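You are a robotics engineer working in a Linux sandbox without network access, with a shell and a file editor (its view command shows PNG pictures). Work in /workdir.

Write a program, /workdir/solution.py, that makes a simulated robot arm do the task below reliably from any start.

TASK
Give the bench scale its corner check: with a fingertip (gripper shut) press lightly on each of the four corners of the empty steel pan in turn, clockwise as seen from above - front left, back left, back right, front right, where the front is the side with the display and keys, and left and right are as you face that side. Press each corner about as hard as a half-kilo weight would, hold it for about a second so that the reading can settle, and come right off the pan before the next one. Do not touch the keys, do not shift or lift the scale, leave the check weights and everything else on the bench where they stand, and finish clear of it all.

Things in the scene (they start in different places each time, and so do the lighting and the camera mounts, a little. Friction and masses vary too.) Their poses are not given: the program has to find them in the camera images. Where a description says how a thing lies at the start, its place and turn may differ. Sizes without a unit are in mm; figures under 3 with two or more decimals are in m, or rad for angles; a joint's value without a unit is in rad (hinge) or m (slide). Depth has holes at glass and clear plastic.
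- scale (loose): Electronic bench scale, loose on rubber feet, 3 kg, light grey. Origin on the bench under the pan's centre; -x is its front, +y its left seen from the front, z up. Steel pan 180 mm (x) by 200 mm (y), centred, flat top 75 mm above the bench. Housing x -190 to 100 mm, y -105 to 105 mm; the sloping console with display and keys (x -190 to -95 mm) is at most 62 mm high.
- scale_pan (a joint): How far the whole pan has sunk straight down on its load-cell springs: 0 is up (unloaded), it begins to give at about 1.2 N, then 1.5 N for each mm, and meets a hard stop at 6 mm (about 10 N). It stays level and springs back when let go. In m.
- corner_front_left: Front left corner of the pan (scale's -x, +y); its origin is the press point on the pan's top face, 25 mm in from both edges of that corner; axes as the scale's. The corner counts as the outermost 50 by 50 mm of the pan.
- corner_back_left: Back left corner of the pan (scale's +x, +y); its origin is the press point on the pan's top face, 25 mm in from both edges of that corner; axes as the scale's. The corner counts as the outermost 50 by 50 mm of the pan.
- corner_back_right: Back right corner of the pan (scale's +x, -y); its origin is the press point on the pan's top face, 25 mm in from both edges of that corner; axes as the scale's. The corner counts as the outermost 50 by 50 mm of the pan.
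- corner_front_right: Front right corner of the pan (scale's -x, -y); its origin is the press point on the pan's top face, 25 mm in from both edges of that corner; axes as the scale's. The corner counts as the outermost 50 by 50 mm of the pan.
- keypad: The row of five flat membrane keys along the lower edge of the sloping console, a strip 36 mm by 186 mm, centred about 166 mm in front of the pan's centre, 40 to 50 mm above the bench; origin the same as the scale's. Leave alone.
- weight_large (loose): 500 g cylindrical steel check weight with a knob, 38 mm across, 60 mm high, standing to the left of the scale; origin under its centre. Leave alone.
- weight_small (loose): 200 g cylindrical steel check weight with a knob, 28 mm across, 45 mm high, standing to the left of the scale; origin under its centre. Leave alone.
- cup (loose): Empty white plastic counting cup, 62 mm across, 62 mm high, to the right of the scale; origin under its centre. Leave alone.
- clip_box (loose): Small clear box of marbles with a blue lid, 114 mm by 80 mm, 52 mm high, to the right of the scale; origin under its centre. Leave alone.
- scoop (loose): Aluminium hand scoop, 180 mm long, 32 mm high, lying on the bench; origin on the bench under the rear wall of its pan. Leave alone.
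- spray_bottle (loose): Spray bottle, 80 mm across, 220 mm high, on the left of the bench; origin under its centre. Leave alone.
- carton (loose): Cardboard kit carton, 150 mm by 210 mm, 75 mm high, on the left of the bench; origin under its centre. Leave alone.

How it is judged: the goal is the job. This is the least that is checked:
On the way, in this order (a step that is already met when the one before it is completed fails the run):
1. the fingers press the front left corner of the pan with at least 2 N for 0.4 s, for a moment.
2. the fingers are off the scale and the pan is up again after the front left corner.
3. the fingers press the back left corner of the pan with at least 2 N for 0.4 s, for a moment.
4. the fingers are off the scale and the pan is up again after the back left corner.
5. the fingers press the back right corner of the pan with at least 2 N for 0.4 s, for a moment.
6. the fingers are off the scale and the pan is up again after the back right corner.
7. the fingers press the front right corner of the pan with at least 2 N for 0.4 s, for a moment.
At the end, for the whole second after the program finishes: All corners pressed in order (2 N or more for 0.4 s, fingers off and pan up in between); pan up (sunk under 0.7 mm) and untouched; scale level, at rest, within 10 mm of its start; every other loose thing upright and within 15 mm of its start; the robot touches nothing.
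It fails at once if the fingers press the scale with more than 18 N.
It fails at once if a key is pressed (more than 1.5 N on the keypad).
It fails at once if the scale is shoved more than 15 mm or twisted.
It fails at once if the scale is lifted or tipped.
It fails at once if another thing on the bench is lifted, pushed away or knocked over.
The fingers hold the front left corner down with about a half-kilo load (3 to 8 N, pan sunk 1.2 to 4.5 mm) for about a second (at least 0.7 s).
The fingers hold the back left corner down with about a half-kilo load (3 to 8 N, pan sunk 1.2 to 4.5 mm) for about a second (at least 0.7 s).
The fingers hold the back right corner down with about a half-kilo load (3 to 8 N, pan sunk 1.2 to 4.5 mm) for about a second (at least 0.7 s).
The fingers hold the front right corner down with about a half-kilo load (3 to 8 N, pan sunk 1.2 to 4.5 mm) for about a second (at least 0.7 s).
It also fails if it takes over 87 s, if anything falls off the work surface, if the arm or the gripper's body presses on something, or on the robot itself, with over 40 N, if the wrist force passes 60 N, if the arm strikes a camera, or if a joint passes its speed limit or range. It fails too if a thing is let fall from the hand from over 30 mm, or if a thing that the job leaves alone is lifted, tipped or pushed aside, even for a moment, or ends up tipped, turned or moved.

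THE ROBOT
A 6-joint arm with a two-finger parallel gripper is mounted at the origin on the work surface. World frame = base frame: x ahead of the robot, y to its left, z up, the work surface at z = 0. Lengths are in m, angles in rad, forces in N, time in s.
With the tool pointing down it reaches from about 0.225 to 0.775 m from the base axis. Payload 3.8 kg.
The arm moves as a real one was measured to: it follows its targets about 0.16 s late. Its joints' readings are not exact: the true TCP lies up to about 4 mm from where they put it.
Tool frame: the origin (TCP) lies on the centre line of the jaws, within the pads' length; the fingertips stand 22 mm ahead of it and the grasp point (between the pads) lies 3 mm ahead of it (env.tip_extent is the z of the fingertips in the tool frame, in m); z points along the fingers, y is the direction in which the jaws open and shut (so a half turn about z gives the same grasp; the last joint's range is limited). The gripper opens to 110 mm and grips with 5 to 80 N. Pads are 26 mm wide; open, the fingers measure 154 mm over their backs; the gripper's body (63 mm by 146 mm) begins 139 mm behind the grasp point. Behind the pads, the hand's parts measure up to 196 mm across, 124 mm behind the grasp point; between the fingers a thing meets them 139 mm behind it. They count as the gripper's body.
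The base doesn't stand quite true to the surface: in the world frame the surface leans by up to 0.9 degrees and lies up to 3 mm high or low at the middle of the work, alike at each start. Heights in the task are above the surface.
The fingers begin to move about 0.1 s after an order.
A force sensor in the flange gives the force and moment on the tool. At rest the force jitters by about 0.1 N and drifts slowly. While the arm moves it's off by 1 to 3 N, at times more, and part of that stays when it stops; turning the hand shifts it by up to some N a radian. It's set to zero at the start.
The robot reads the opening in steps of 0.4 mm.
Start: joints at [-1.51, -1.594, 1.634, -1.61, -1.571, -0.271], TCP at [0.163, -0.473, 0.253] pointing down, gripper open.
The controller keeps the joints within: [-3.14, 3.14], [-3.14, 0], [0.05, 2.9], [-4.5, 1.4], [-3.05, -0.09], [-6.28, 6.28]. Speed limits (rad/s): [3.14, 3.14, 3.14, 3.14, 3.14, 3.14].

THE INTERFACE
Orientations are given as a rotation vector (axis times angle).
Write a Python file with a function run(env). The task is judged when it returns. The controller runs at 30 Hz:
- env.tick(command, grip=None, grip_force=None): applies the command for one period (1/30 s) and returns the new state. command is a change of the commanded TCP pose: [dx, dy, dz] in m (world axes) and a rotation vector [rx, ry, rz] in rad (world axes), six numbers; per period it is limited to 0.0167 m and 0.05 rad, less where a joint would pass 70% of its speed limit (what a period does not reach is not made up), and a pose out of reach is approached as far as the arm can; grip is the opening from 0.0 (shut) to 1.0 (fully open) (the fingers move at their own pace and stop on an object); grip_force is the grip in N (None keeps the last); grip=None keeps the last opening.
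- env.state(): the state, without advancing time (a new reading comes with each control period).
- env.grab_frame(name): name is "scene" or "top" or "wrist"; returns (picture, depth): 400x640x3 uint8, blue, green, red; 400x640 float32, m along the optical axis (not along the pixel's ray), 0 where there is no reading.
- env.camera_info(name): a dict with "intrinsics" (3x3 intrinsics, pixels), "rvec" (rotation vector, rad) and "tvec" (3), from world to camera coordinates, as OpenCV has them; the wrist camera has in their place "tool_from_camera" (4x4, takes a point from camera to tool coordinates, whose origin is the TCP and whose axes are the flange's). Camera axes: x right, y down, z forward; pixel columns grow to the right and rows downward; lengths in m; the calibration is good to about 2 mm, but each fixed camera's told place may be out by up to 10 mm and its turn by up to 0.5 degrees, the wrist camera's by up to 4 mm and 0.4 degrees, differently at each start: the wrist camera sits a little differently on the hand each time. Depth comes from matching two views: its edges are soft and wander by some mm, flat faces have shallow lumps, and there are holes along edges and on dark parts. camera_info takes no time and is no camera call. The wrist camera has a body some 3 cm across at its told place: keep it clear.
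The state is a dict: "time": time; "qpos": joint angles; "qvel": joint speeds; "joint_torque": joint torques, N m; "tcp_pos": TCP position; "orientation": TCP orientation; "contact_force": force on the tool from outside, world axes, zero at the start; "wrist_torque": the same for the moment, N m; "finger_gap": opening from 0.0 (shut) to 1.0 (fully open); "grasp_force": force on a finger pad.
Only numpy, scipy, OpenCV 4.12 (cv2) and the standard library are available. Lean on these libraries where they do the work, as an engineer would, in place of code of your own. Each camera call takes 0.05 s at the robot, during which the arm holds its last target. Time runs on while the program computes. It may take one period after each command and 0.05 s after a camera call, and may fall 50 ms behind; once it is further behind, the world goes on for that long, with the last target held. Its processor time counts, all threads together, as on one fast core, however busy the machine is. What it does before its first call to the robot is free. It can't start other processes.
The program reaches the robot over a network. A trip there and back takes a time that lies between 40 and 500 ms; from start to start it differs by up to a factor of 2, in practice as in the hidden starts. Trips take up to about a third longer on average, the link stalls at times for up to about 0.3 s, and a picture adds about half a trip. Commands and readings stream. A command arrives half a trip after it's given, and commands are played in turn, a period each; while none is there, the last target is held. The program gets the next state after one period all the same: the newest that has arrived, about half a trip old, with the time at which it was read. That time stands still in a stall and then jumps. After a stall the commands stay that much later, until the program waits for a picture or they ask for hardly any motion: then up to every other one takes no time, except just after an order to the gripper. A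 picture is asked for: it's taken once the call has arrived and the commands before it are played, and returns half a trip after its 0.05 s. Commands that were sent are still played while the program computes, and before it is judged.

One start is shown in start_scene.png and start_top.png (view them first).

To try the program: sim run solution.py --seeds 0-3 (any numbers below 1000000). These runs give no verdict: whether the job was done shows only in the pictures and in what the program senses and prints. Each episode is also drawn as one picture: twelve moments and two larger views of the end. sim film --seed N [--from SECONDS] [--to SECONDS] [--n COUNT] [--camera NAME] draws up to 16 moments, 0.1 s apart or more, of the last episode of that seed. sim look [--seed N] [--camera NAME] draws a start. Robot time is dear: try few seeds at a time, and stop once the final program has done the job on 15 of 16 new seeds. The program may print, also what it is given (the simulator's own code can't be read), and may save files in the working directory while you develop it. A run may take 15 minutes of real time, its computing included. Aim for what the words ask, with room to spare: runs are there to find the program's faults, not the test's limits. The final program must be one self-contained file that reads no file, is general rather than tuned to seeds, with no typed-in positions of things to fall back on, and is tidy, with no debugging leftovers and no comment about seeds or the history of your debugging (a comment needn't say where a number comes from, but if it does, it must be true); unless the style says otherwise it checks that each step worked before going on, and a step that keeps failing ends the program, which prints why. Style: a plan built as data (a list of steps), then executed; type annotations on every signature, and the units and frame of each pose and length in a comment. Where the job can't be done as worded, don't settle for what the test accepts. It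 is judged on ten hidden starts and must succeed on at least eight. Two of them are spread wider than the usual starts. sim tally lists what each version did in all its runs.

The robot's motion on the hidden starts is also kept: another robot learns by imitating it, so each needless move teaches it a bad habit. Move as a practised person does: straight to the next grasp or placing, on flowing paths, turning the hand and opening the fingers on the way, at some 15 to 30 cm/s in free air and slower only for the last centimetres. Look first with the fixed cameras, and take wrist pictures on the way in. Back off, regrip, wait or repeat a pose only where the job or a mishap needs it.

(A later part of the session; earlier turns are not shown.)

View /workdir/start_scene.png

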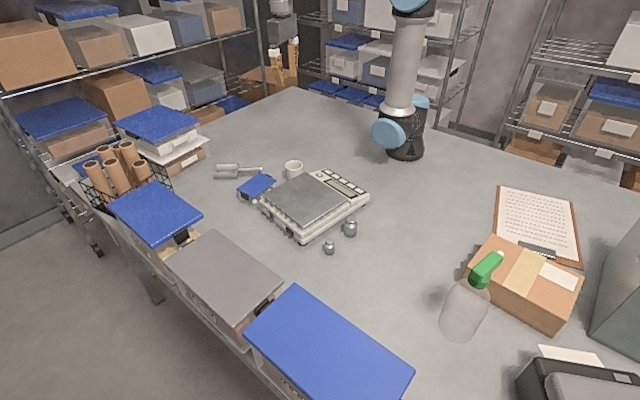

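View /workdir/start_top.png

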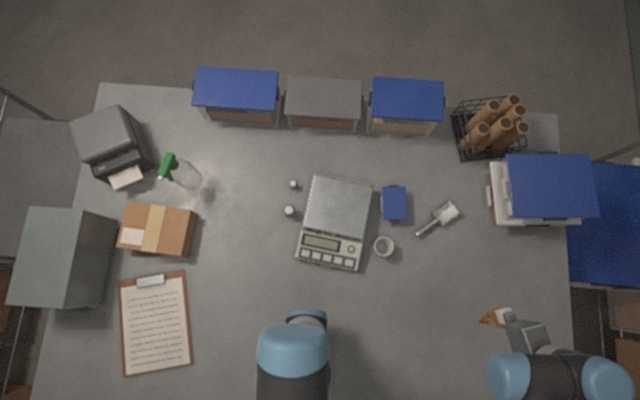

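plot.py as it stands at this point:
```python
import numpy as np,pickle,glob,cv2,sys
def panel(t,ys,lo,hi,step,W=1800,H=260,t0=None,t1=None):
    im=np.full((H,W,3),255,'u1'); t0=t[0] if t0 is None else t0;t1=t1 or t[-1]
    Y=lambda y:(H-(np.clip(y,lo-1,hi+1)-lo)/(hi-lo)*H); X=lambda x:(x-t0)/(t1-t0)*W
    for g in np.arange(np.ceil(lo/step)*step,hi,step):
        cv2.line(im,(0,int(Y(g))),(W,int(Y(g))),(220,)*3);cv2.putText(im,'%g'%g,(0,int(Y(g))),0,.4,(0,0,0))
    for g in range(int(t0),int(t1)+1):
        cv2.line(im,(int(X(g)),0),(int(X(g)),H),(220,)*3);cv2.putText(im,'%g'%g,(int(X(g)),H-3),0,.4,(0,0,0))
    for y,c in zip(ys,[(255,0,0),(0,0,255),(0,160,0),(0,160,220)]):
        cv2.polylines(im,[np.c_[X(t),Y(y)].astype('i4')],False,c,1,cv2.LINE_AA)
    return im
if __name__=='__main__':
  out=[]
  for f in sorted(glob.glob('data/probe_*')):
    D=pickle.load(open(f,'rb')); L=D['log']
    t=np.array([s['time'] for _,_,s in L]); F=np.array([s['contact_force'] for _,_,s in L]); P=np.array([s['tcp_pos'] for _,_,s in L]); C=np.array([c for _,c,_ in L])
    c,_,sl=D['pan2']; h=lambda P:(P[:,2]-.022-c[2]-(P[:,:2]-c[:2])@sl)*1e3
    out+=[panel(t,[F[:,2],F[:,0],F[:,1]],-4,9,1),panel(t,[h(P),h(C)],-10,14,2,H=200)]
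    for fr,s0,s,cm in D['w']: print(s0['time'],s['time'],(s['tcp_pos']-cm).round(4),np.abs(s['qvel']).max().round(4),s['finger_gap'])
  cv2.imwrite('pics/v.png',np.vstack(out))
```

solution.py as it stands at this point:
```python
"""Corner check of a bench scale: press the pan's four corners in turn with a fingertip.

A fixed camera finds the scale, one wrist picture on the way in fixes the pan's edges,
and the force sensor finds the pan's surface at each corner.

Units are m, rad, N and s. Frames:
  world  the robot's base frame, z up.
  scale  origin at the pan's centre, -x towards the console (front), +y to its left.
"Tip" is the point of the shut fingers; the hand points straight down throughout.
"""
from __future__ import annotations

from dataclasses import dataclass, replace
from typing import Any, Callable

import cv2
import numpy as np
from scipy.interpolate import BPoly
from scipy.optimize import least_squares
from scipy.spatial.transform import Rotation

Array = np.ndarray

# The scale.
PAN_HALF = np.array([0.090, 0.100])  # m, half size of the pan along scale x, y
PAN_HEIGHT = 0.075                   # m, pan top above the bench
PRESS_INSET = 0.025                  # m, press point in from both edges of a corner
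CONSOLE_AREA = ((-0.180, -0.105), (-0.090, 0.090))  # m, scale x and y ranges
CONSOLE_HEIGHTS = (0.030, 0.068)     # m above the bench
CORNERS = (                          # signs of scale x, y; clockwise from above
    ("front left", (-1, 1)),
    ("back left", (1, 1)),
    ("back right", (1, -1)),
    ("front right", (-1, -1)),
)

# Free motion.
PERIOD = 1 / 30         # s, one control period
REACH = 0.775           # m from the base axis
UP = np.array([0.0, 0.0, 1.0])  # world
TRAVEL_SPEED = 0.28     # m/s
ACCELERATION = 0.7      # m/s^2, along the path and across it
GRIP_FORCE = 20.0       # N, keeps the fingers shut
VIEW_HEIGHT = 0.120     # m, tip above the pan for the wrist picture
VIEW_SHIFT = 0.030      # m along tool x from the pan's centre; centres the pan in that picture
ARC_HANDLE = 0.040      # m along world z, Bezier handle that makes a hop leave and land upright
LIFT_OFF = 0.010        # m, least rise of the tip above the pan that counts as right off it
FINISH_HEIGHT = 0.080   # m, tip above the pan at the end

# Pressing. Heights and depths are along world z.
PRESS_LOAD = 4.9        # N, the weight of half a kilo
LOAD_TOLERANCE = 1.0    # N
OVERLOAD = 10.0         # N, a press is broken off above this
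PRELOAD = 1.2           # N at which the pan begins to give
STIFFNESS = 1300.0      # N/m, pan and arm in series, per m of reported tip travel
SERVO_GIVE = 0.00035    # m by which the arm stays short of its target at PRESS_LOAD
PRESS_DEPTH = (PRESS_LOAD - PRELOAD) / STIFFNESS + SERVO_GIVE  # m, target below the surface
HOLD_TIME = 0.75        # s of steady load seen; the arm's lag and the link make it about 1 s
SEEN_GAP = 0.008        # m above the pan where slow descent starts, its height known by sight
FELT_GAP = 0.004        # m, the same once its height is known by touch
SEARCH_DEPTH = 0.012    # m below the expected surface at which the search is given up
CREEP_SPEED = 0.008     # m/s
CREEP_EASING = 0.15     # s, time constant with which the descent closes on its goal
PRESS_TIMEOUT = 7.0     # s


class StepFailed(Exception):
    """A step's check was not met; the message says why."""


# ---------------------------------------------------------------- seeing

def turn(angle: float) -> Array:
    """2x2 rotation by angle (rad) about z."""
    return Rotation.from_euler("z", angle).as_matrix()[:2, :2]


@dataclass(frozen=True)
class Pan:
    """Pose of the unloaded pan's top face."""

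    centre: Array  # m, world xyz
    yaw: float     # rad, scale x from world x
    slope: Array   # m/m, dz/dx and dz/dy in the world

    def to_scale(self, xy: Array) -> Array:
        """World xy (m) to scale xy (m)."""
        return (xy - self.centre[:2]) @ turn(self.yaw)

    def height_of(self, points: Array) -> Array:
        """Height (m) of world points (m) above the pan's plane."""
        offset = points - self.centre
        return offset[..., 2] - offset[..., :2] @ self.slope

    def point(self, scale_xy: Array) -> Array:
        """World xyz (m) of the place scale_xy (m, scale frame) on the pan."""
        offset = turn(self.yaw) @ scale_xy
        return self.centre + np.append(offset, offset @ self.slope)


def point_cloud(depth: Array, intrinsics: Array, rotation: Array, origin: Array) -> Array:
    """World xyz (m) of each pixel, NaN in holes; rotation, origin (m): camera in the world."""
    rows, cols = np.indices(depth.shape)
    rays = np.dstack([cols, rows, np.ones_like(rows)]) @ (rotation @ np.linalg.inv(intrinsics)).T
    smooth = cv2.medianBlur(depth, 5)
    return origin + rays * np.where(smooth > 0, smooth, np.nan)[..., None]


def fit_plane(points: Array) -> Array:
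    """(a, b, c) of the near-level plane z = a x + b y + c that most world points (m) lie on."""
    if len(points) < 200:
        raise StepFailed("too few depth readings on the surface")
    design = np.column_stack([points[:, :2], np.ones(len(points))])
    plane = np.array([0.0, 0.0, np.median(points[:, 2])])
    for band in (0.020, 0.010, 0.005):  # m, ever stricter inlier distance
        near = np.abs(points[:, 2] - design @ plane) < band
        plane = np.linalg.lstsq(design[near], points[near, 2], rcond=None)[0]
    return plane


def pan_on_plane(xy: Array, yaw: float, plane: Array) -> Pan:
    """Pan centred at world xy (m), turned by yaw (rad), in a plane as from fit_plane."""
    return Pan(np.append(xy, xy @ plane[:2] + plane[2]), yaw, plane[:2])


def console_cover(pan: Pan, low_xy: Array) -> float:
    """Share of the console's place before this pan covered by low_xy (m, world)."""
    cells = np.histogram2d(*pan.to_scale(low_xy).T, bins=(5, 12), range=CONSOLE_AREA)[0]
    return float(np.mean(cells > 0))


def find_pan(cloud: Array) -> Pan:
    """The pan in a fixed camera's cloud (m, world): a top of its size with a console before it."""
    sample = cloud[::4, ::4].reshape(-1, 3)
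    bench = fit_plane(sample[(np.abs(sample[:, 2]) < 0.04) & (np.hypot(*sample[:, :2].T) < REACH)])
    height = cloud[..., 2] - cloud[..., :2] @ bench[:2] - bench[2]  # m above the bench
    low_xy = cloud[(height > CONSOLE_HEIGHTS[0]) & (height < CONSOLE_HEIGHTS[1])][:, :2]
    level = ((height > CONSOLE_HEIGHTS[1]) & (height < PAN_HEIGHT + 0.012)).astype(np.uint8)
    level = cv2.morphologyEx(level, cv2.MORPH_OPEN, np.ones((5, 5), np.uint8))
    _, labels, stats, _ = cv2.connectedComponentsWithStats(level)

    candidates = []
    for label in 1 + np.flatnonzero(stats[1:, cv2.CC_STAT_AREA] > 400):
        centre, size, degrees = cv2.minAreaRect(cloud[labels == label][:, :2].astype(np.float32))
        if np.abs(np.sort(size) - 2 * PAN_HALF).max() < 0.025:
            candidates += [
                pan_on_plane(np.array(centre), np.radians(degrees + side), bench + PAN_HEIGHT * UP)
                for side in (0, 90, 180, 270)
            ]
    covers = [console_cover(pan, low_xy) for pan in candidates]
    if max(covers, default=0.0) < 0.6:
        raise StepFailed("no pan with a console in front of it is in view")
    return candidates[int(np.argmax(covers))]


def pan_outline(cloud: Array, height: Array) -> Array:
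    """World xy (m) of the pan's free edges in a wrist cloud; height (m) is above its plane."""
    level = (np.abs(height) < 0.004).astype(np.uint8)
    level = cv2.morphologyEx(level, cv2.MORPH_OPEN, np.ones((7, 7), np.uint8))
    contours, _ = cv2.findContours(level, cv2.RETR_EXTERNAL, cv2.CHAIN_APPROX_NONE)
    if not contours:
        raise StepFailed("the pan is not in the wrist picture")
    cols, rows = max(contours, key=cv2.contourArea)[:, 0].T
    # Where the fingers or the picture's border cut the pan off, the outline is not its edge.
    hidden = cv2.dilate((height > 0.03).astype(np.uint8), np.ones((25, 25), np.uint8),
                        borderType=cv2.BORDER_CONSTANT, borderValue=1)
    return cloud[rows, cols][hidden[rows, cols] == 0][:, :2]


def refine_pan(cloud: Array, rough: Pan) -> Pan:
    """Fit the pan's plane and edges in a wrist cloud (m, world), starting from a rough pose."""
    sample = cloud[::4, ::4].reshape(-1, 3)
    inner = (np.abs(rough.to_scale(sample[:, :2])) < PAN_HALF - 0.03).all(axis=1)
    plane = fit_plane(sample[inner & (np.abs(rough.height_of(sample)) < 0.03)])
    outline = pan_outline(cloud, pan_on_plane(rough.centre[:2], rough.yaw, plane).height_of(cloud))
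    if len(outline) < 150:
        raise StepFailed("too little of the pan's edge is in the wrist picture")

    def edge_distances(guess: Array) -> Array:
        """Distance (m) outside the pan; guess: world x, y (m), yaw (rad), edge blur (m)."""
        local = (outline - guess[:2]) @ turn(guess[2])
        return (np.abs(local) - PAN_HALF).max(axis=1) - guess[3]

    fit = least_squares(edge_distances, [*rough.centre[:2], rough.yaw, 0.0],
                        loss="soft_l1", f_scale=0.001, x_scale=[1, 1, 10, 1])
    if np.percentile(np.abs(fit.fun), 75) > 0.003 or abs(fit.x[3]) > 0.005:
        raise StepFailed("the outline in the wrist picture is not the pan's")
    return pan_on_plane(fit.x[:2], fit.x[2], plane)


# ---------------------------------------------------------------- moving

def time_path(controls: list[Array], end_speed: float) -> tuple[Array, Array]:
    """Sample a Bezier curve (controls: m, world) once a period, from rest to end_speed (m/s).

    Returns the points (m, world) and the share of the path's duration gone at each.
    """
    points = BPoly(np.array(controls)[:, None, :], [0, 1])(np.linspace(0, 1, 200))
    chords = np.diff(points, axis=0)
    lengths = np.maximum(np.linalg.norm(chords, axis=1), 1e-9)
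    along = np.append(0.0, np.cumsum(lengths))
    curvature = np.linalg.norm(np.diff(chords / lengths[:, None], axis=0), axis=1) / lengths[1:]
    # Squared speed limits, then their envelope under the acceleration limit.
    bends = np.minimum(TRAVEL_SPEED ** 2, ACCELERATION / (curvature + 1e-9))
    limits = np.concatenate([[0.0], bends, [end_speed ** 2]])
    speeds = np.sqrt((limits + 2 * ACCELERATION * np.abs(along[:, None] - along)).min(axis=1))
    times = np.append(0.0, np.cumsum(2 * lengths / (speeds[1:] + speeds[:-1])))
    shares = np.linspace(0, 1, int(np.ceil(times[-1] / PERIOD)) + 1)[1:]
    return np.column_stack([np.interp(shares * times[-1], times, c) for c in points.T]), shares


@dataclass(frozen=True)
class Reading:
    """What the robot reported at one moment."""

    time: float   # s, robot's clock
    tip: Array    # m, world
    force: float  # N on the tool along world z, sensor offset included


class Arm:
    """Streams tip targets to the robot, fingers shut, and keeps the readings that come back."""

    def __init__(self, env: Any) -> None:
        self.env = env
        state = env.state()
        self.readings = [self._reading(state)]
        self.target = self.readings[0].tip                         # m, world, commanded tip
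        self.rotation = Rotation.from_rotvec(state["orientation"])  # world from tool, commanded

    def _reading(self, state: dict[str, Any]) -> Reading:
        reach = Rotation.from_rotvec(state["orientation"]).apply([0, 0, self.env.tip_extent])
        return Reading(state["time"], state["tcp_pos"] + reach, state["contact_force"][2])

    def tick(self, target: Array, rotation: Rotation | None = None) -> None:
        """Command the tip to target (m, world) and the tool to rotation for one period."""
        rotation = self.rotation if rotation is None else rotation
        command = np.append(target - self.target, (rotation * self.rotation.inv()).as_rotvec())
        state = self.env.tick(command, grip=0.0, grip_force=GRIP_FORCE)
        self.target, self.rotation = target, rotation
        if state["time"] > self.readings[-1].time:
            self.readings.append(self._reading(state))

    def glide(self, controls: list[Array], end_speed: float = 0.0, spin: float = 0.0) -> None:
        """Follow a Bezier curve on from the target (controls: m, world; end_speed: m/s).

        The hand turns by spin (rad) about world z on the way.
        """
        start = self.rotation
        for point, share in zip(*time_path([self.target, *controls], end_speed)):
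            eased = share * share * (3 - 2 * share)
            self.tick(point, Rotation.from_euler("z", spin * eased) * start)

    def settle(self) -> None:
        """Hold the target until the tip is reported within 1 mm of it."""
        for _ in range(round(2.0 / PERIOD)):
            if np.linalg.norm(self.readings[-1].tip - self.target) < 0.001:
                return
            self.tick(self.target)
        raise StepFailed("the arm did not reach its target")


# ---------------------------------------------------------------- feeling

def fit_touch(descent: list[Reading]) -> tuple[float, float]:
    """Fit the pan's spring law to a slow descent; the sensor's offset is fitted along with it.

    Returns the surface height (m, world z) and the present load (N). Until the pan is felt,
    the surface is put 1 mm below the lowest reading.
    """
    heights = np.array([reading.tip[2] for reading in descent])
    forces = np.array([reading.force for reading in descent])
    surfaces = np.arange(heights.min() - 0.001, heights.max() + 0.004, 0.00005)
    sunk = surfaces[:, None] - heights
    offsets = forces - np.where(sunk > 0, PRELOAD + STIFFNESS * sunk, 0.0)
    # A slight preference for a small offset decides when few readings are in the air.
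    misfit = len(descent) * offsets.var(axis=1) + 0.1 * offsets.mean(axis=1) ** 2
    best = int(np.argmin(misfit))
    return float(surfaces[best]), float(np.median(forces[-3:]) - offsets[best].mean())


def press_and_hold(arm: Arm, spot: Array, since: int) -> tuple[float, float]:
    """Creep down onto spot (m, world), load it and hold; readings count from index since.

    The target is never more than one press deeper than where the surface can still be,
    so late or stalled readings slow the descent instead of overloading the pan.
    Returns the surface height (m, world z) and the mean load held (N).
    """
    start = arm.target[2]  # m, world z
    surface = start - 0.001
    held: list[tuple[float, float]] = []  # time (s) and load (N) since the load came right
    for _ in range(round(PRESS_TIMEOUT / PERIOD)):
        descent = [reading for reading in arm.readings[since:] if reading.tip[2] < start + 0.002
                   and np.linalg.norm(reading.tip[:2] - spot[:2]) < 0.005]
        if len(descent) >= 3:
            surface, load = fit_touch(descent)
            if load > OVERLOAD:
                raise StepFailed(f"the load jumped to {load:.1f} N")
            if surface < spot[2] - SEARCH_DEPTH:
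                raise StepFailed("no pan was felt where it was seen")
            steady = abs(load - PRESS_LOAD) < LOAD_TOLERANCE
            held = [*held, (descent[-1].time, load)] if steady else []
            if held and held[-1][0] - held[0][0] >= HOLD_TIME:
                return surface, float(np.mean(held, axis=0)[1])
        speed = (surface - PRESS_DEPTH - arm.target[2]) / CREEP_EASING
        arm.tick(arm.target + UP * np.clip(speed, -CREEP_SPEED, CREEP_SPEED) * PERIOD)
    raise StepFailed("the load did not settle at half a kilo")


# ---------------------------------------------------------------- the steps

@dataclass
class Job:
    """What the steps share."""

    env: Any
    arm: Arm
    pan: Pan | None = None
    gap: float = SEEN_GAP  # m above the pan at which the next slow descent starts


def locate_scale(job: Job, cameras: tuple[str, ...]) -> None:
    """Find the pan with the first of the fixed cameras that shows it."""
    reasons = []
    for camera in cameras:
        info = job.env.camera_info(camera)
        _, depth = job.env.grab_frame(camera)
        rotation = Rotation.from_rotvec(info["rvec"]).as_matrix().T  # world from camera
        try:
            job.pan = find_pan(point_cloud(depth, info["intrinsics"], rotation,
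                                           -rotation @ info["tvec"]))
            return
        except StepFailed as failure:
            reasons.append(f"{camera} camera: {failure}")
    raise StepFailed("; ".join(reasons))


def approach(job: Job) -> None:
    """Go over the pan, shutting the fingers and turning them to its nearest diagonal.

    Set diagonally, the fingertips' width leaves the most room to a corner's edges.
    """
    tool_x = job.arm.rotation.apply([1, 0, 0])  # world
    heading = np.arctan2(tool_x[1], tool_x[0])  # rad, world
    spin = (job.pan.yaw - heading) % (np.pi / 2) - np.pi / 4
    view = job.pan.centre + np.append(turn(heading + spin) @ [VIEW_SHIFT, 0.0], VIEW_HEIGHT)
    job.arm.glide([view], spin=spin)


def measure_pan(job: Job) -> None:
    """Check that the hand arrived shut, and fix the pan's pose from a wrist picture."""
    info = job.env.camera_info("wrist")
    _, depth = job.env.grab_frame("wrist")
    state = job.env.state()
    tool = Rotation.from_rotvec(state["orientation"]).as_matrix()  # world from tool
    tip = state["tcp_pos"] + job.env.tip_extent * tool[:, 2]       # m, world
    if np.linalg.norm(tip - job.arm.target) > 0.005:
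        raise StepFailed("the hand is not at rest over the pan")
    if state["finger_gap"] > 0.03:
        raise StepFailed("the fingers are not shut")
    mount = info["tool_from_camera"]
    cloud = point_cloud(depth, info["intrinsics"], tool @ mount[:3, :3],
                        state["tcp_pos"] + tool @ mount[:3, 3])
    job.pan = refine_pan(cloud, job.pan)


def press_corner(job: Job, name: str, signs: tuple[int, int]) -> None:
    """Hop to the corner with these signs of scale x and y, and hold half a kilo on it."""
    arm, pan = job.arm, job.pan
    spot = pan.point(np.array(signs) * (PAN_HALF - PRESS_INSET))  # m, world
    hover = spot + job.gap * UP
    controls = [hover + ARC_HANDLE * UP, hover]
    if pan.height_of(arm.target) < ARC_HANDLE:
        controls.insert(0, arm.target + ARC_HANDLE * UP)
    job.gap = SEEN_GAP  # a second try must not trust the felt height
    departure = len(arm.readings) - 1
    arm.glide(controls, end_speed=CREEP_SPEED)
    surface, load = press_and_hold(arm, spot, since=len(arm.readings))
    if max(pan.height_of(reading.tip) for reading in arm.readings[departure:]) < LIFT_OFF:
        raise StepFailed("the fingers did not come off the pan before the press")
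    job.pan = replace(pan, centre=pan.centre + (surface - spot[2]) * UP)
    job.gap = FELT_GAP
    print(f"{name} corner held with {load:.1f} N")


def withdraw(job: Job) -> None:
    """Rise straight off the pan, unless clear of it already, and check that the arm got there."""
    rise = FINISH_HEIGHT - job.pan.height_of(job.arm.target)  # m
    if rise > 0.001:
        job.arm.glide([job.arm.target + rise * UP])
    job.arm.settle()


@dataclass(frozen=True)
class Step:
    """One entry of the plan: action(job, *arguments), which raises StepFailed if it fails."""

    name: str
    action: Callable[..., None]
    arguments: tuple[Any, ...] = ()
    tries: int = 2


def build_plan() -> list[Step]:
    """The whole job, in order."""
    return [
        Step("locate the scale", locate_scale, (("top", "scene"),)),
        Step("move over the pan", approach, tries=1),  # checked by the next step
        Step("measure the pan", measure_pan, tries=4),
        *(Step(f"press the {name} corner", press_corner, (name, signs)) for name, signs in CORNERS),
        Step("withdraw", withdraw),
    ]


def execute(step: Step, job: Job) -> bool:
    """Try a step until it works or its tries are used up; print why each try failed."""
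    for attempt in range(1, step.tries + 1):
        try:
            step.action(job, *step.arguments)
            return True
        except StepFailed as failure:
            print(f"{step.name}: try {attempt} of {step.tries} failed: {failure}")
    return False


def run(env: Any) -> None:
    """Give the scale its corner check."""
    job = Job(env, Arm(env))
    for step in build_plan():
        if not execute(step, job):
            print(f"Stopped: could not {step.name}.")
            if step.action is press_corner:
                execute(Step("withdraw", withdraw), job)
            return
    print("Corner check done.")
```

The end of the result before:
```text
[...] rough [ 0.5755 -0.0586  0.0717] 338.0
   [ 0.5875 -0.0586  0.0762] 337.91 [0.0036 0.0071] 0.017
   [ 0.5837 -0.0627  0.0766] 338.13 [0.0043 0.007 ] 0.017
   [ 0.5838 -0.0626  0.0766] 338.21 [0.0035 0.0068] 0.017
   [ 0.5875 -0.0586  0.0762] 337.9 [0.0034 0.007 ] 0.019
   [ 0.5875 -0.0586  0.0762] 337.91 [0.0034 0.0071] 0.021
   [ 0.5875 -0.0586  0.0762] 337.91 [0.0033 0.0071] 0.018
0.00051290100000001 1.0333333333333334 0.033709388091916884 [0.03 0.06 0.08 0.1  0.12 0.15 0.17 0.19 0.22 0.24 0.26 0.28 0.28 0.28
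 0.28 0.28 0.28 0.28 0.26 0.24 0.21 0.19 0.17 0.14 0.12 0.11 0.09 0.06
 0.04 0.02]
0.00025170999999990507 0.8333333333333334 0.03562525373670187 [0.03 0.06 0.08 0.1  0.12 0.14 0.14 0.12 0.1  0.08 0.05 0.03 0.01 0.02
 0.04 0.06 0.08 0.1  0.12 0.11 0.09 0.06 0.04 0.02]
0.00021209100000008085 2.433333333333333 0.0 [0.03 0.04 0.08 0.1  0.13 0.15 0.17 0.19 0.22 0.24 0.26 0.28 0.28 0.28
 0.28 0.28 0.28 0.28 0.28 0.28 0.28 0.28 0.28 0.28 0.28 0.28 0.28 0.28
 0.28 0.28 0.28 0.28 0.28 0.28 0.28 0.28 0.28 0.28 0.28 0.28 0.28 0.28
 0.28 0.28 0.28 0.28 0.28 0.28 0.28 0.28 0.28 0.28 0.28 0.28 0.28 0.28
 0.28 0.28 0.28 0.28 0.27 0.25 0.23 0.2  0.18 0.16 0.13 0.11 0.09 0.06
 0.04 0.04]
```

```bash
cd /workdir; python3 - <<'E'
s=open('solution.py').read()
s=s.replace('''GRIP_FORCE = 20.0 ''','''COAST_TIME = 0.2        # s for which the arm still moves after its target has stopped
GRIP_FORCE = 20.0 ''')
s=s.replace('''    job.arm.glide([view], spin=spin)
''','''    job.arm.glide([view], spin=spin)
    for _ in range(round(COAST_TIME / PERIOD)):  # a picture taken on the move is misplaced
        job.arm.tick(view)
''')
s=s.replace("np.linalg.norm(tip - job.arm.target) > 0.005","np.linalg.norm(tip - job.arm.target) > 0.001")
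open('solution.py','w').write(s)
E
cat > harness.txt <<'E'

import pickle,time as _t
_run=run
class Spy:
    def __init__(s,e): s.e=e; s.tip_extent=e.tip_extent; s.log=[]; s.fr=[]; s.c=e.state()['tcp_pos'].copy()
    def state(s): return s.e.state()
    def camera_info(s,n): return s.e.camera_info(n)
    def grab_frame(s,n):
        f=s.e.grab_frame(n); s.fr.append((n,f,s.e.state(),s.e.camera_info(n),s.c.copy())); return f
    def tick(s,c,**k):
        st=s.e.tick(c,**k); s.c=s.c+c[:3]; s.log.append(('',s.c,st)); return st
_ref=refine_pan; _p=[]
def refine_pan(c,r):
    p=_ref(c,r); _p.append(p); return p
_ph=press_and_hold
def press_and_hold(arm,spot,since):
    r=_ph(arm,spot,since); print('   surface-expected %.1f mm'%(1e3*(r[0]-spot[2]))); return r
def run(env):
    s=Spy(env); s.grab_frame('scene'); _run(s); s.grab_frame('scene'); s.grab_frame('wrist')
    p=_p[-1]; print(p.centre.round(4),np.degrees(p.yaw).round(1),[(f[0],(1e3*(f[2]['tcp_pos']-f[4])).round(2)) for f in s.fr if f[0]=='wrist'])
    pickle.dump(dict(log=s.log,fr=s.fr,pan2=(p.centre,p.yaw,p.slope),w=[]),open('data/run_%d.pkl'%_t.time_ns(),'wb'))
E
cat solution.py harness.txt > dev.py; sim run dev.py --seeds 3-5; sed -i "s#'data/probe_\*'#sys.argv[1]#" plot.py; python3 plot.py 'data/run_*'
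```

View /workdir/pics/v.png

```text
seed 3: ran (20.47 s)
  peaks (forces smoothed over 0.04 s; joint_speed as a share of its limit): {'wrist_N': 5.18, 'joint_speed': 0.25}
  printed:
       surface-expected -2.7 mm
    front left corner held with 4.9 N
       surface-expected -0.2 mm
    back left corner held with 4.8 N
       surface-expected 0.1 mm
    back right corner held with 4.7 N
       surface-expected 0.3 mm
    front right corner held with 4.9 N
    Corner check done.
    [ 0.5724 -0.1137  0.0769] 357.3 [('wrist', array([-0.18, -0.12, -0.01])), ('wrist', array([-0.03,  0.02, -0.01]))]
seed 4: ran (19.88 s)
  peaks (forces smoothed over 0.04 s; joint_speed as a share of its limit): {'wrist_N': 5.29, 'joint_speed': 0.26}
  printed:
       surface-expected 2.1 mm
    front left corner held with 5.0 N
       surface-expected 0.0 mm
    back left corner held with 4.8 N
       surface-expected -0.3 mm
    back right corner held with 4.9 N
       surface-expected 0.4 mm
    front right corner held with 5.1 N
    Corner check done.
    [ 0.5478 -0.2236  0.0713] 336.5 [('wrist', array([-0.12, -0.06,  0.03])), ('wrist', array([-0.03, -0.  ,  0.04]))]
seed 5: ran (19.65 s)
  peaks (forces smoothed over 0.04 s; joint_speed as a share of its limit): {'wrist_N': 5.46, 'joint_speed': 0.23}
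  printed:
       surface-expected 0.0 mm
    front left corner held with 4.5 N
       surface-expected -0.0 mm
    back left corner held with 4.4 N
       surface-expected 0.6 mm
    back right corner held with 5.0 N
       surface-expected -0.3 mm
    front right corner held with 4.9 N
    Corner check done.
    [0.5558 0.0972 0.0754] 249.9 [('wrist', array([-0.12, -0.12, -0.03])), ('wrist', array([-0.01,  0.  , -0.  ]))]
seed 3 drawn, picture: /workdir/pics/film_10_3.png
seed 4 drawn, picture: /workdir/pics/film_10_4.png
seed 5 drawn, picture: /workdir/pics/film_10_5.png
3 run
```

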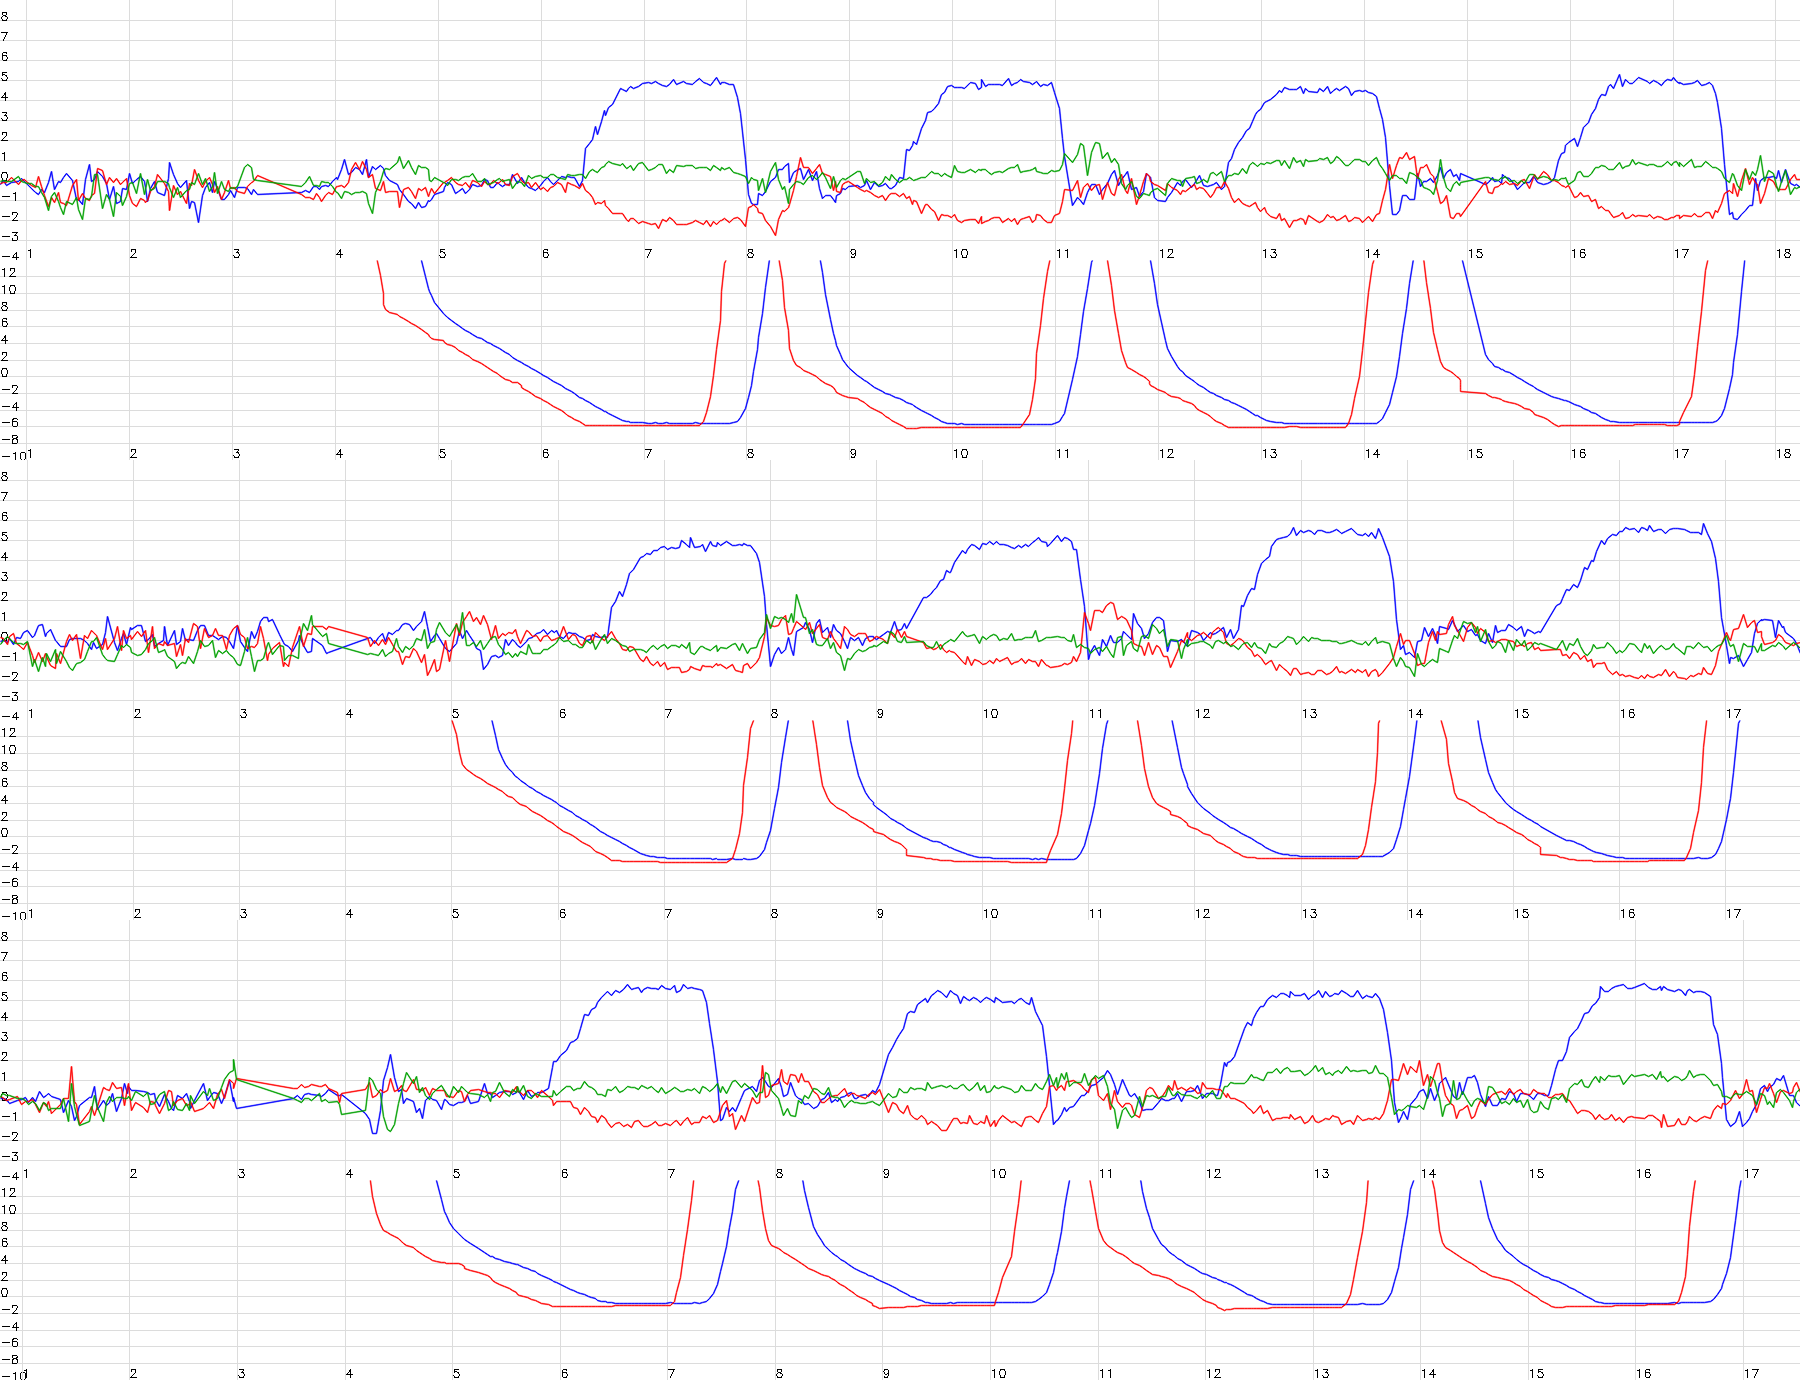

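```bash
cd /workdir; sim film --seed 5 --from 4 --to 17.5 --n 16 --camera wrist; cat > t4.py <<'E'
import pickle,glob,cv2,numpy as np,sys
rows=[]
for f in sorted(glob.glob('data/run_*')):
    fr=[x for x in pickle.load(open(f,'rb'))['fr'] if x[0]=='scene']
    a,b=fr[0][1][0],fr[-1][1][0]
    rows.append(np.hstack([a,b,np.clip(cv2.absdiff(a,b).astype(int)*3,0,255).astype('u1')]))
cv2.imwrite('pics/v.png',np.vstack(rows))
E
python3 t4.py; ls -t pics | head -3
```

View /workdir/pics/v.png

```text
picture: /workdir/pics/part_0_5.png
v.png
part_0_5.png
film_10_5.png
```

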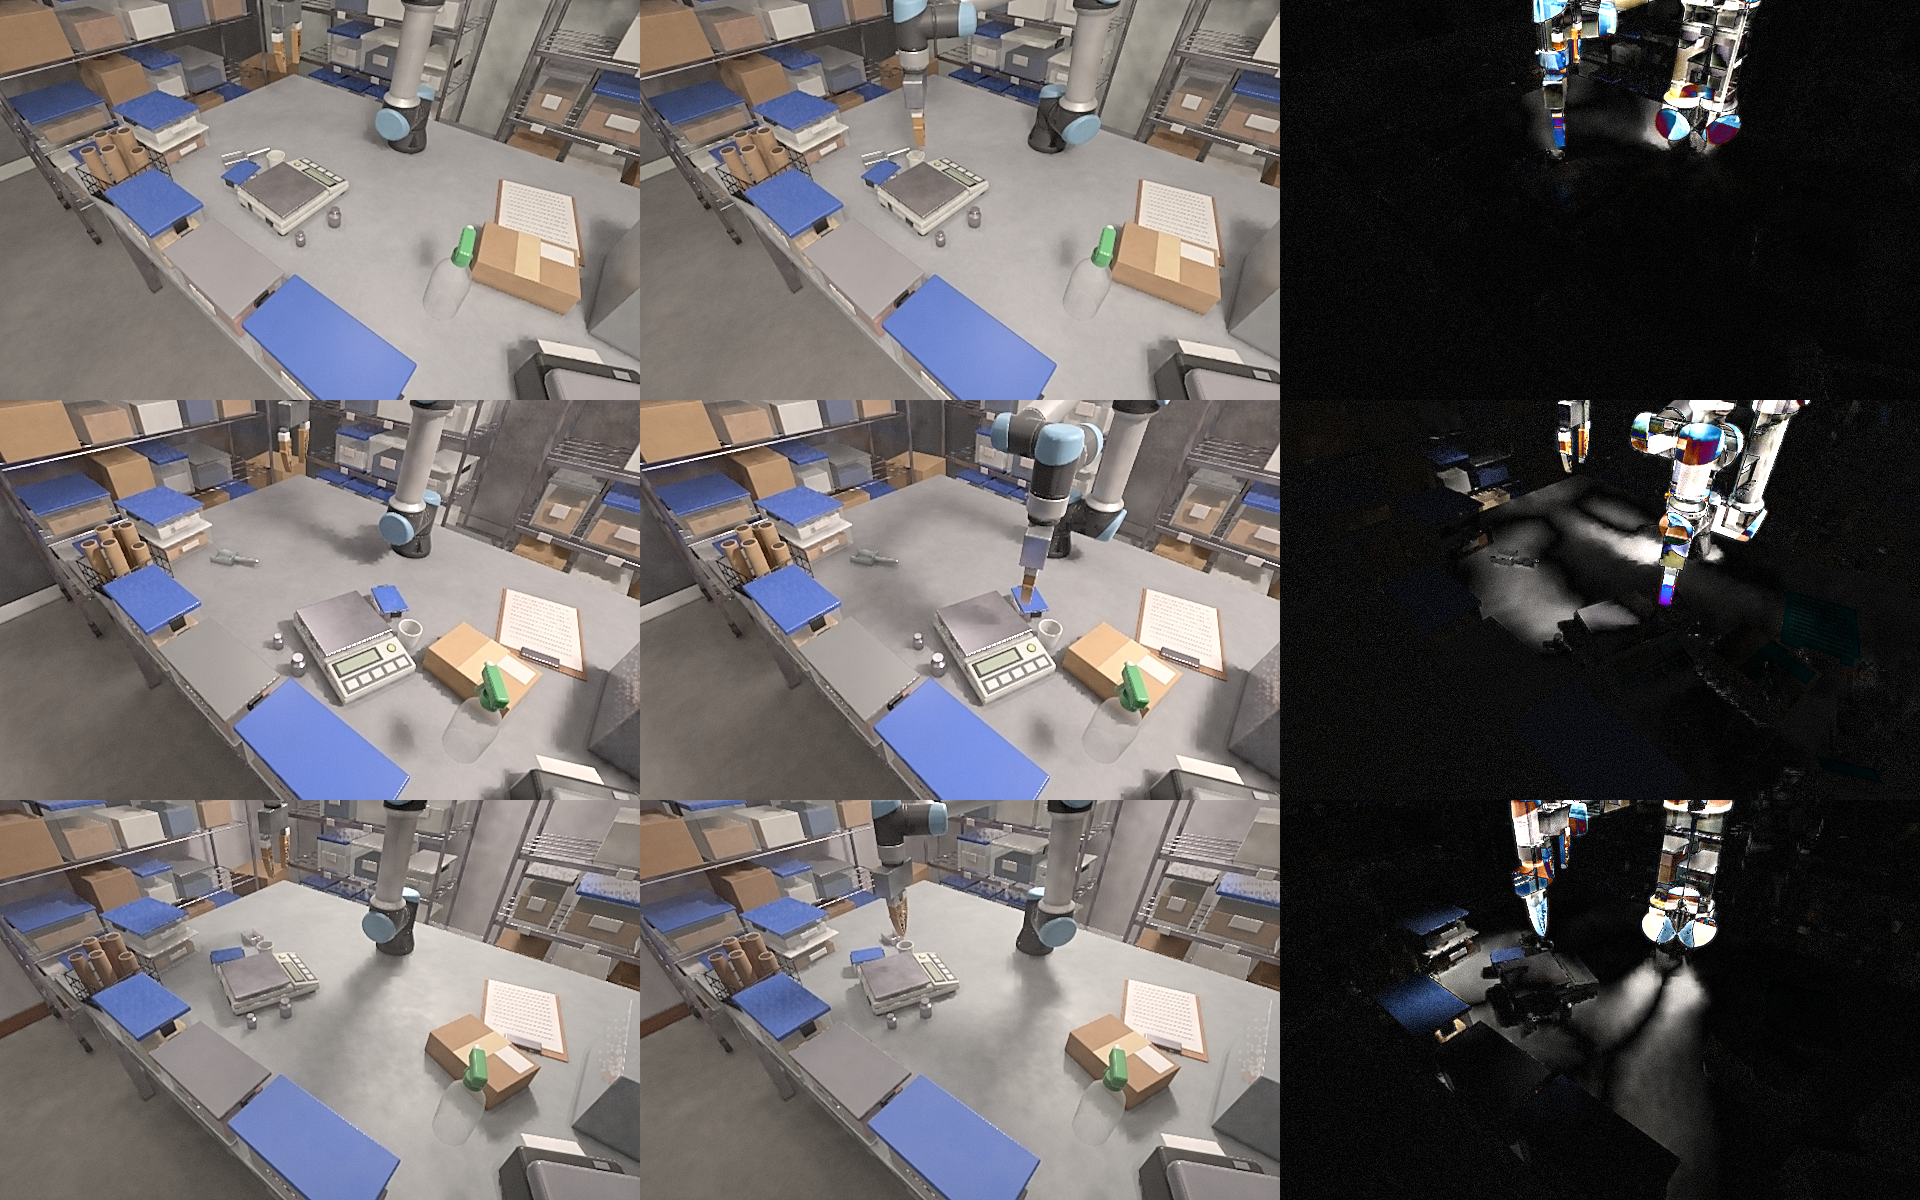

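View /workdir/pics/part_0_5.png

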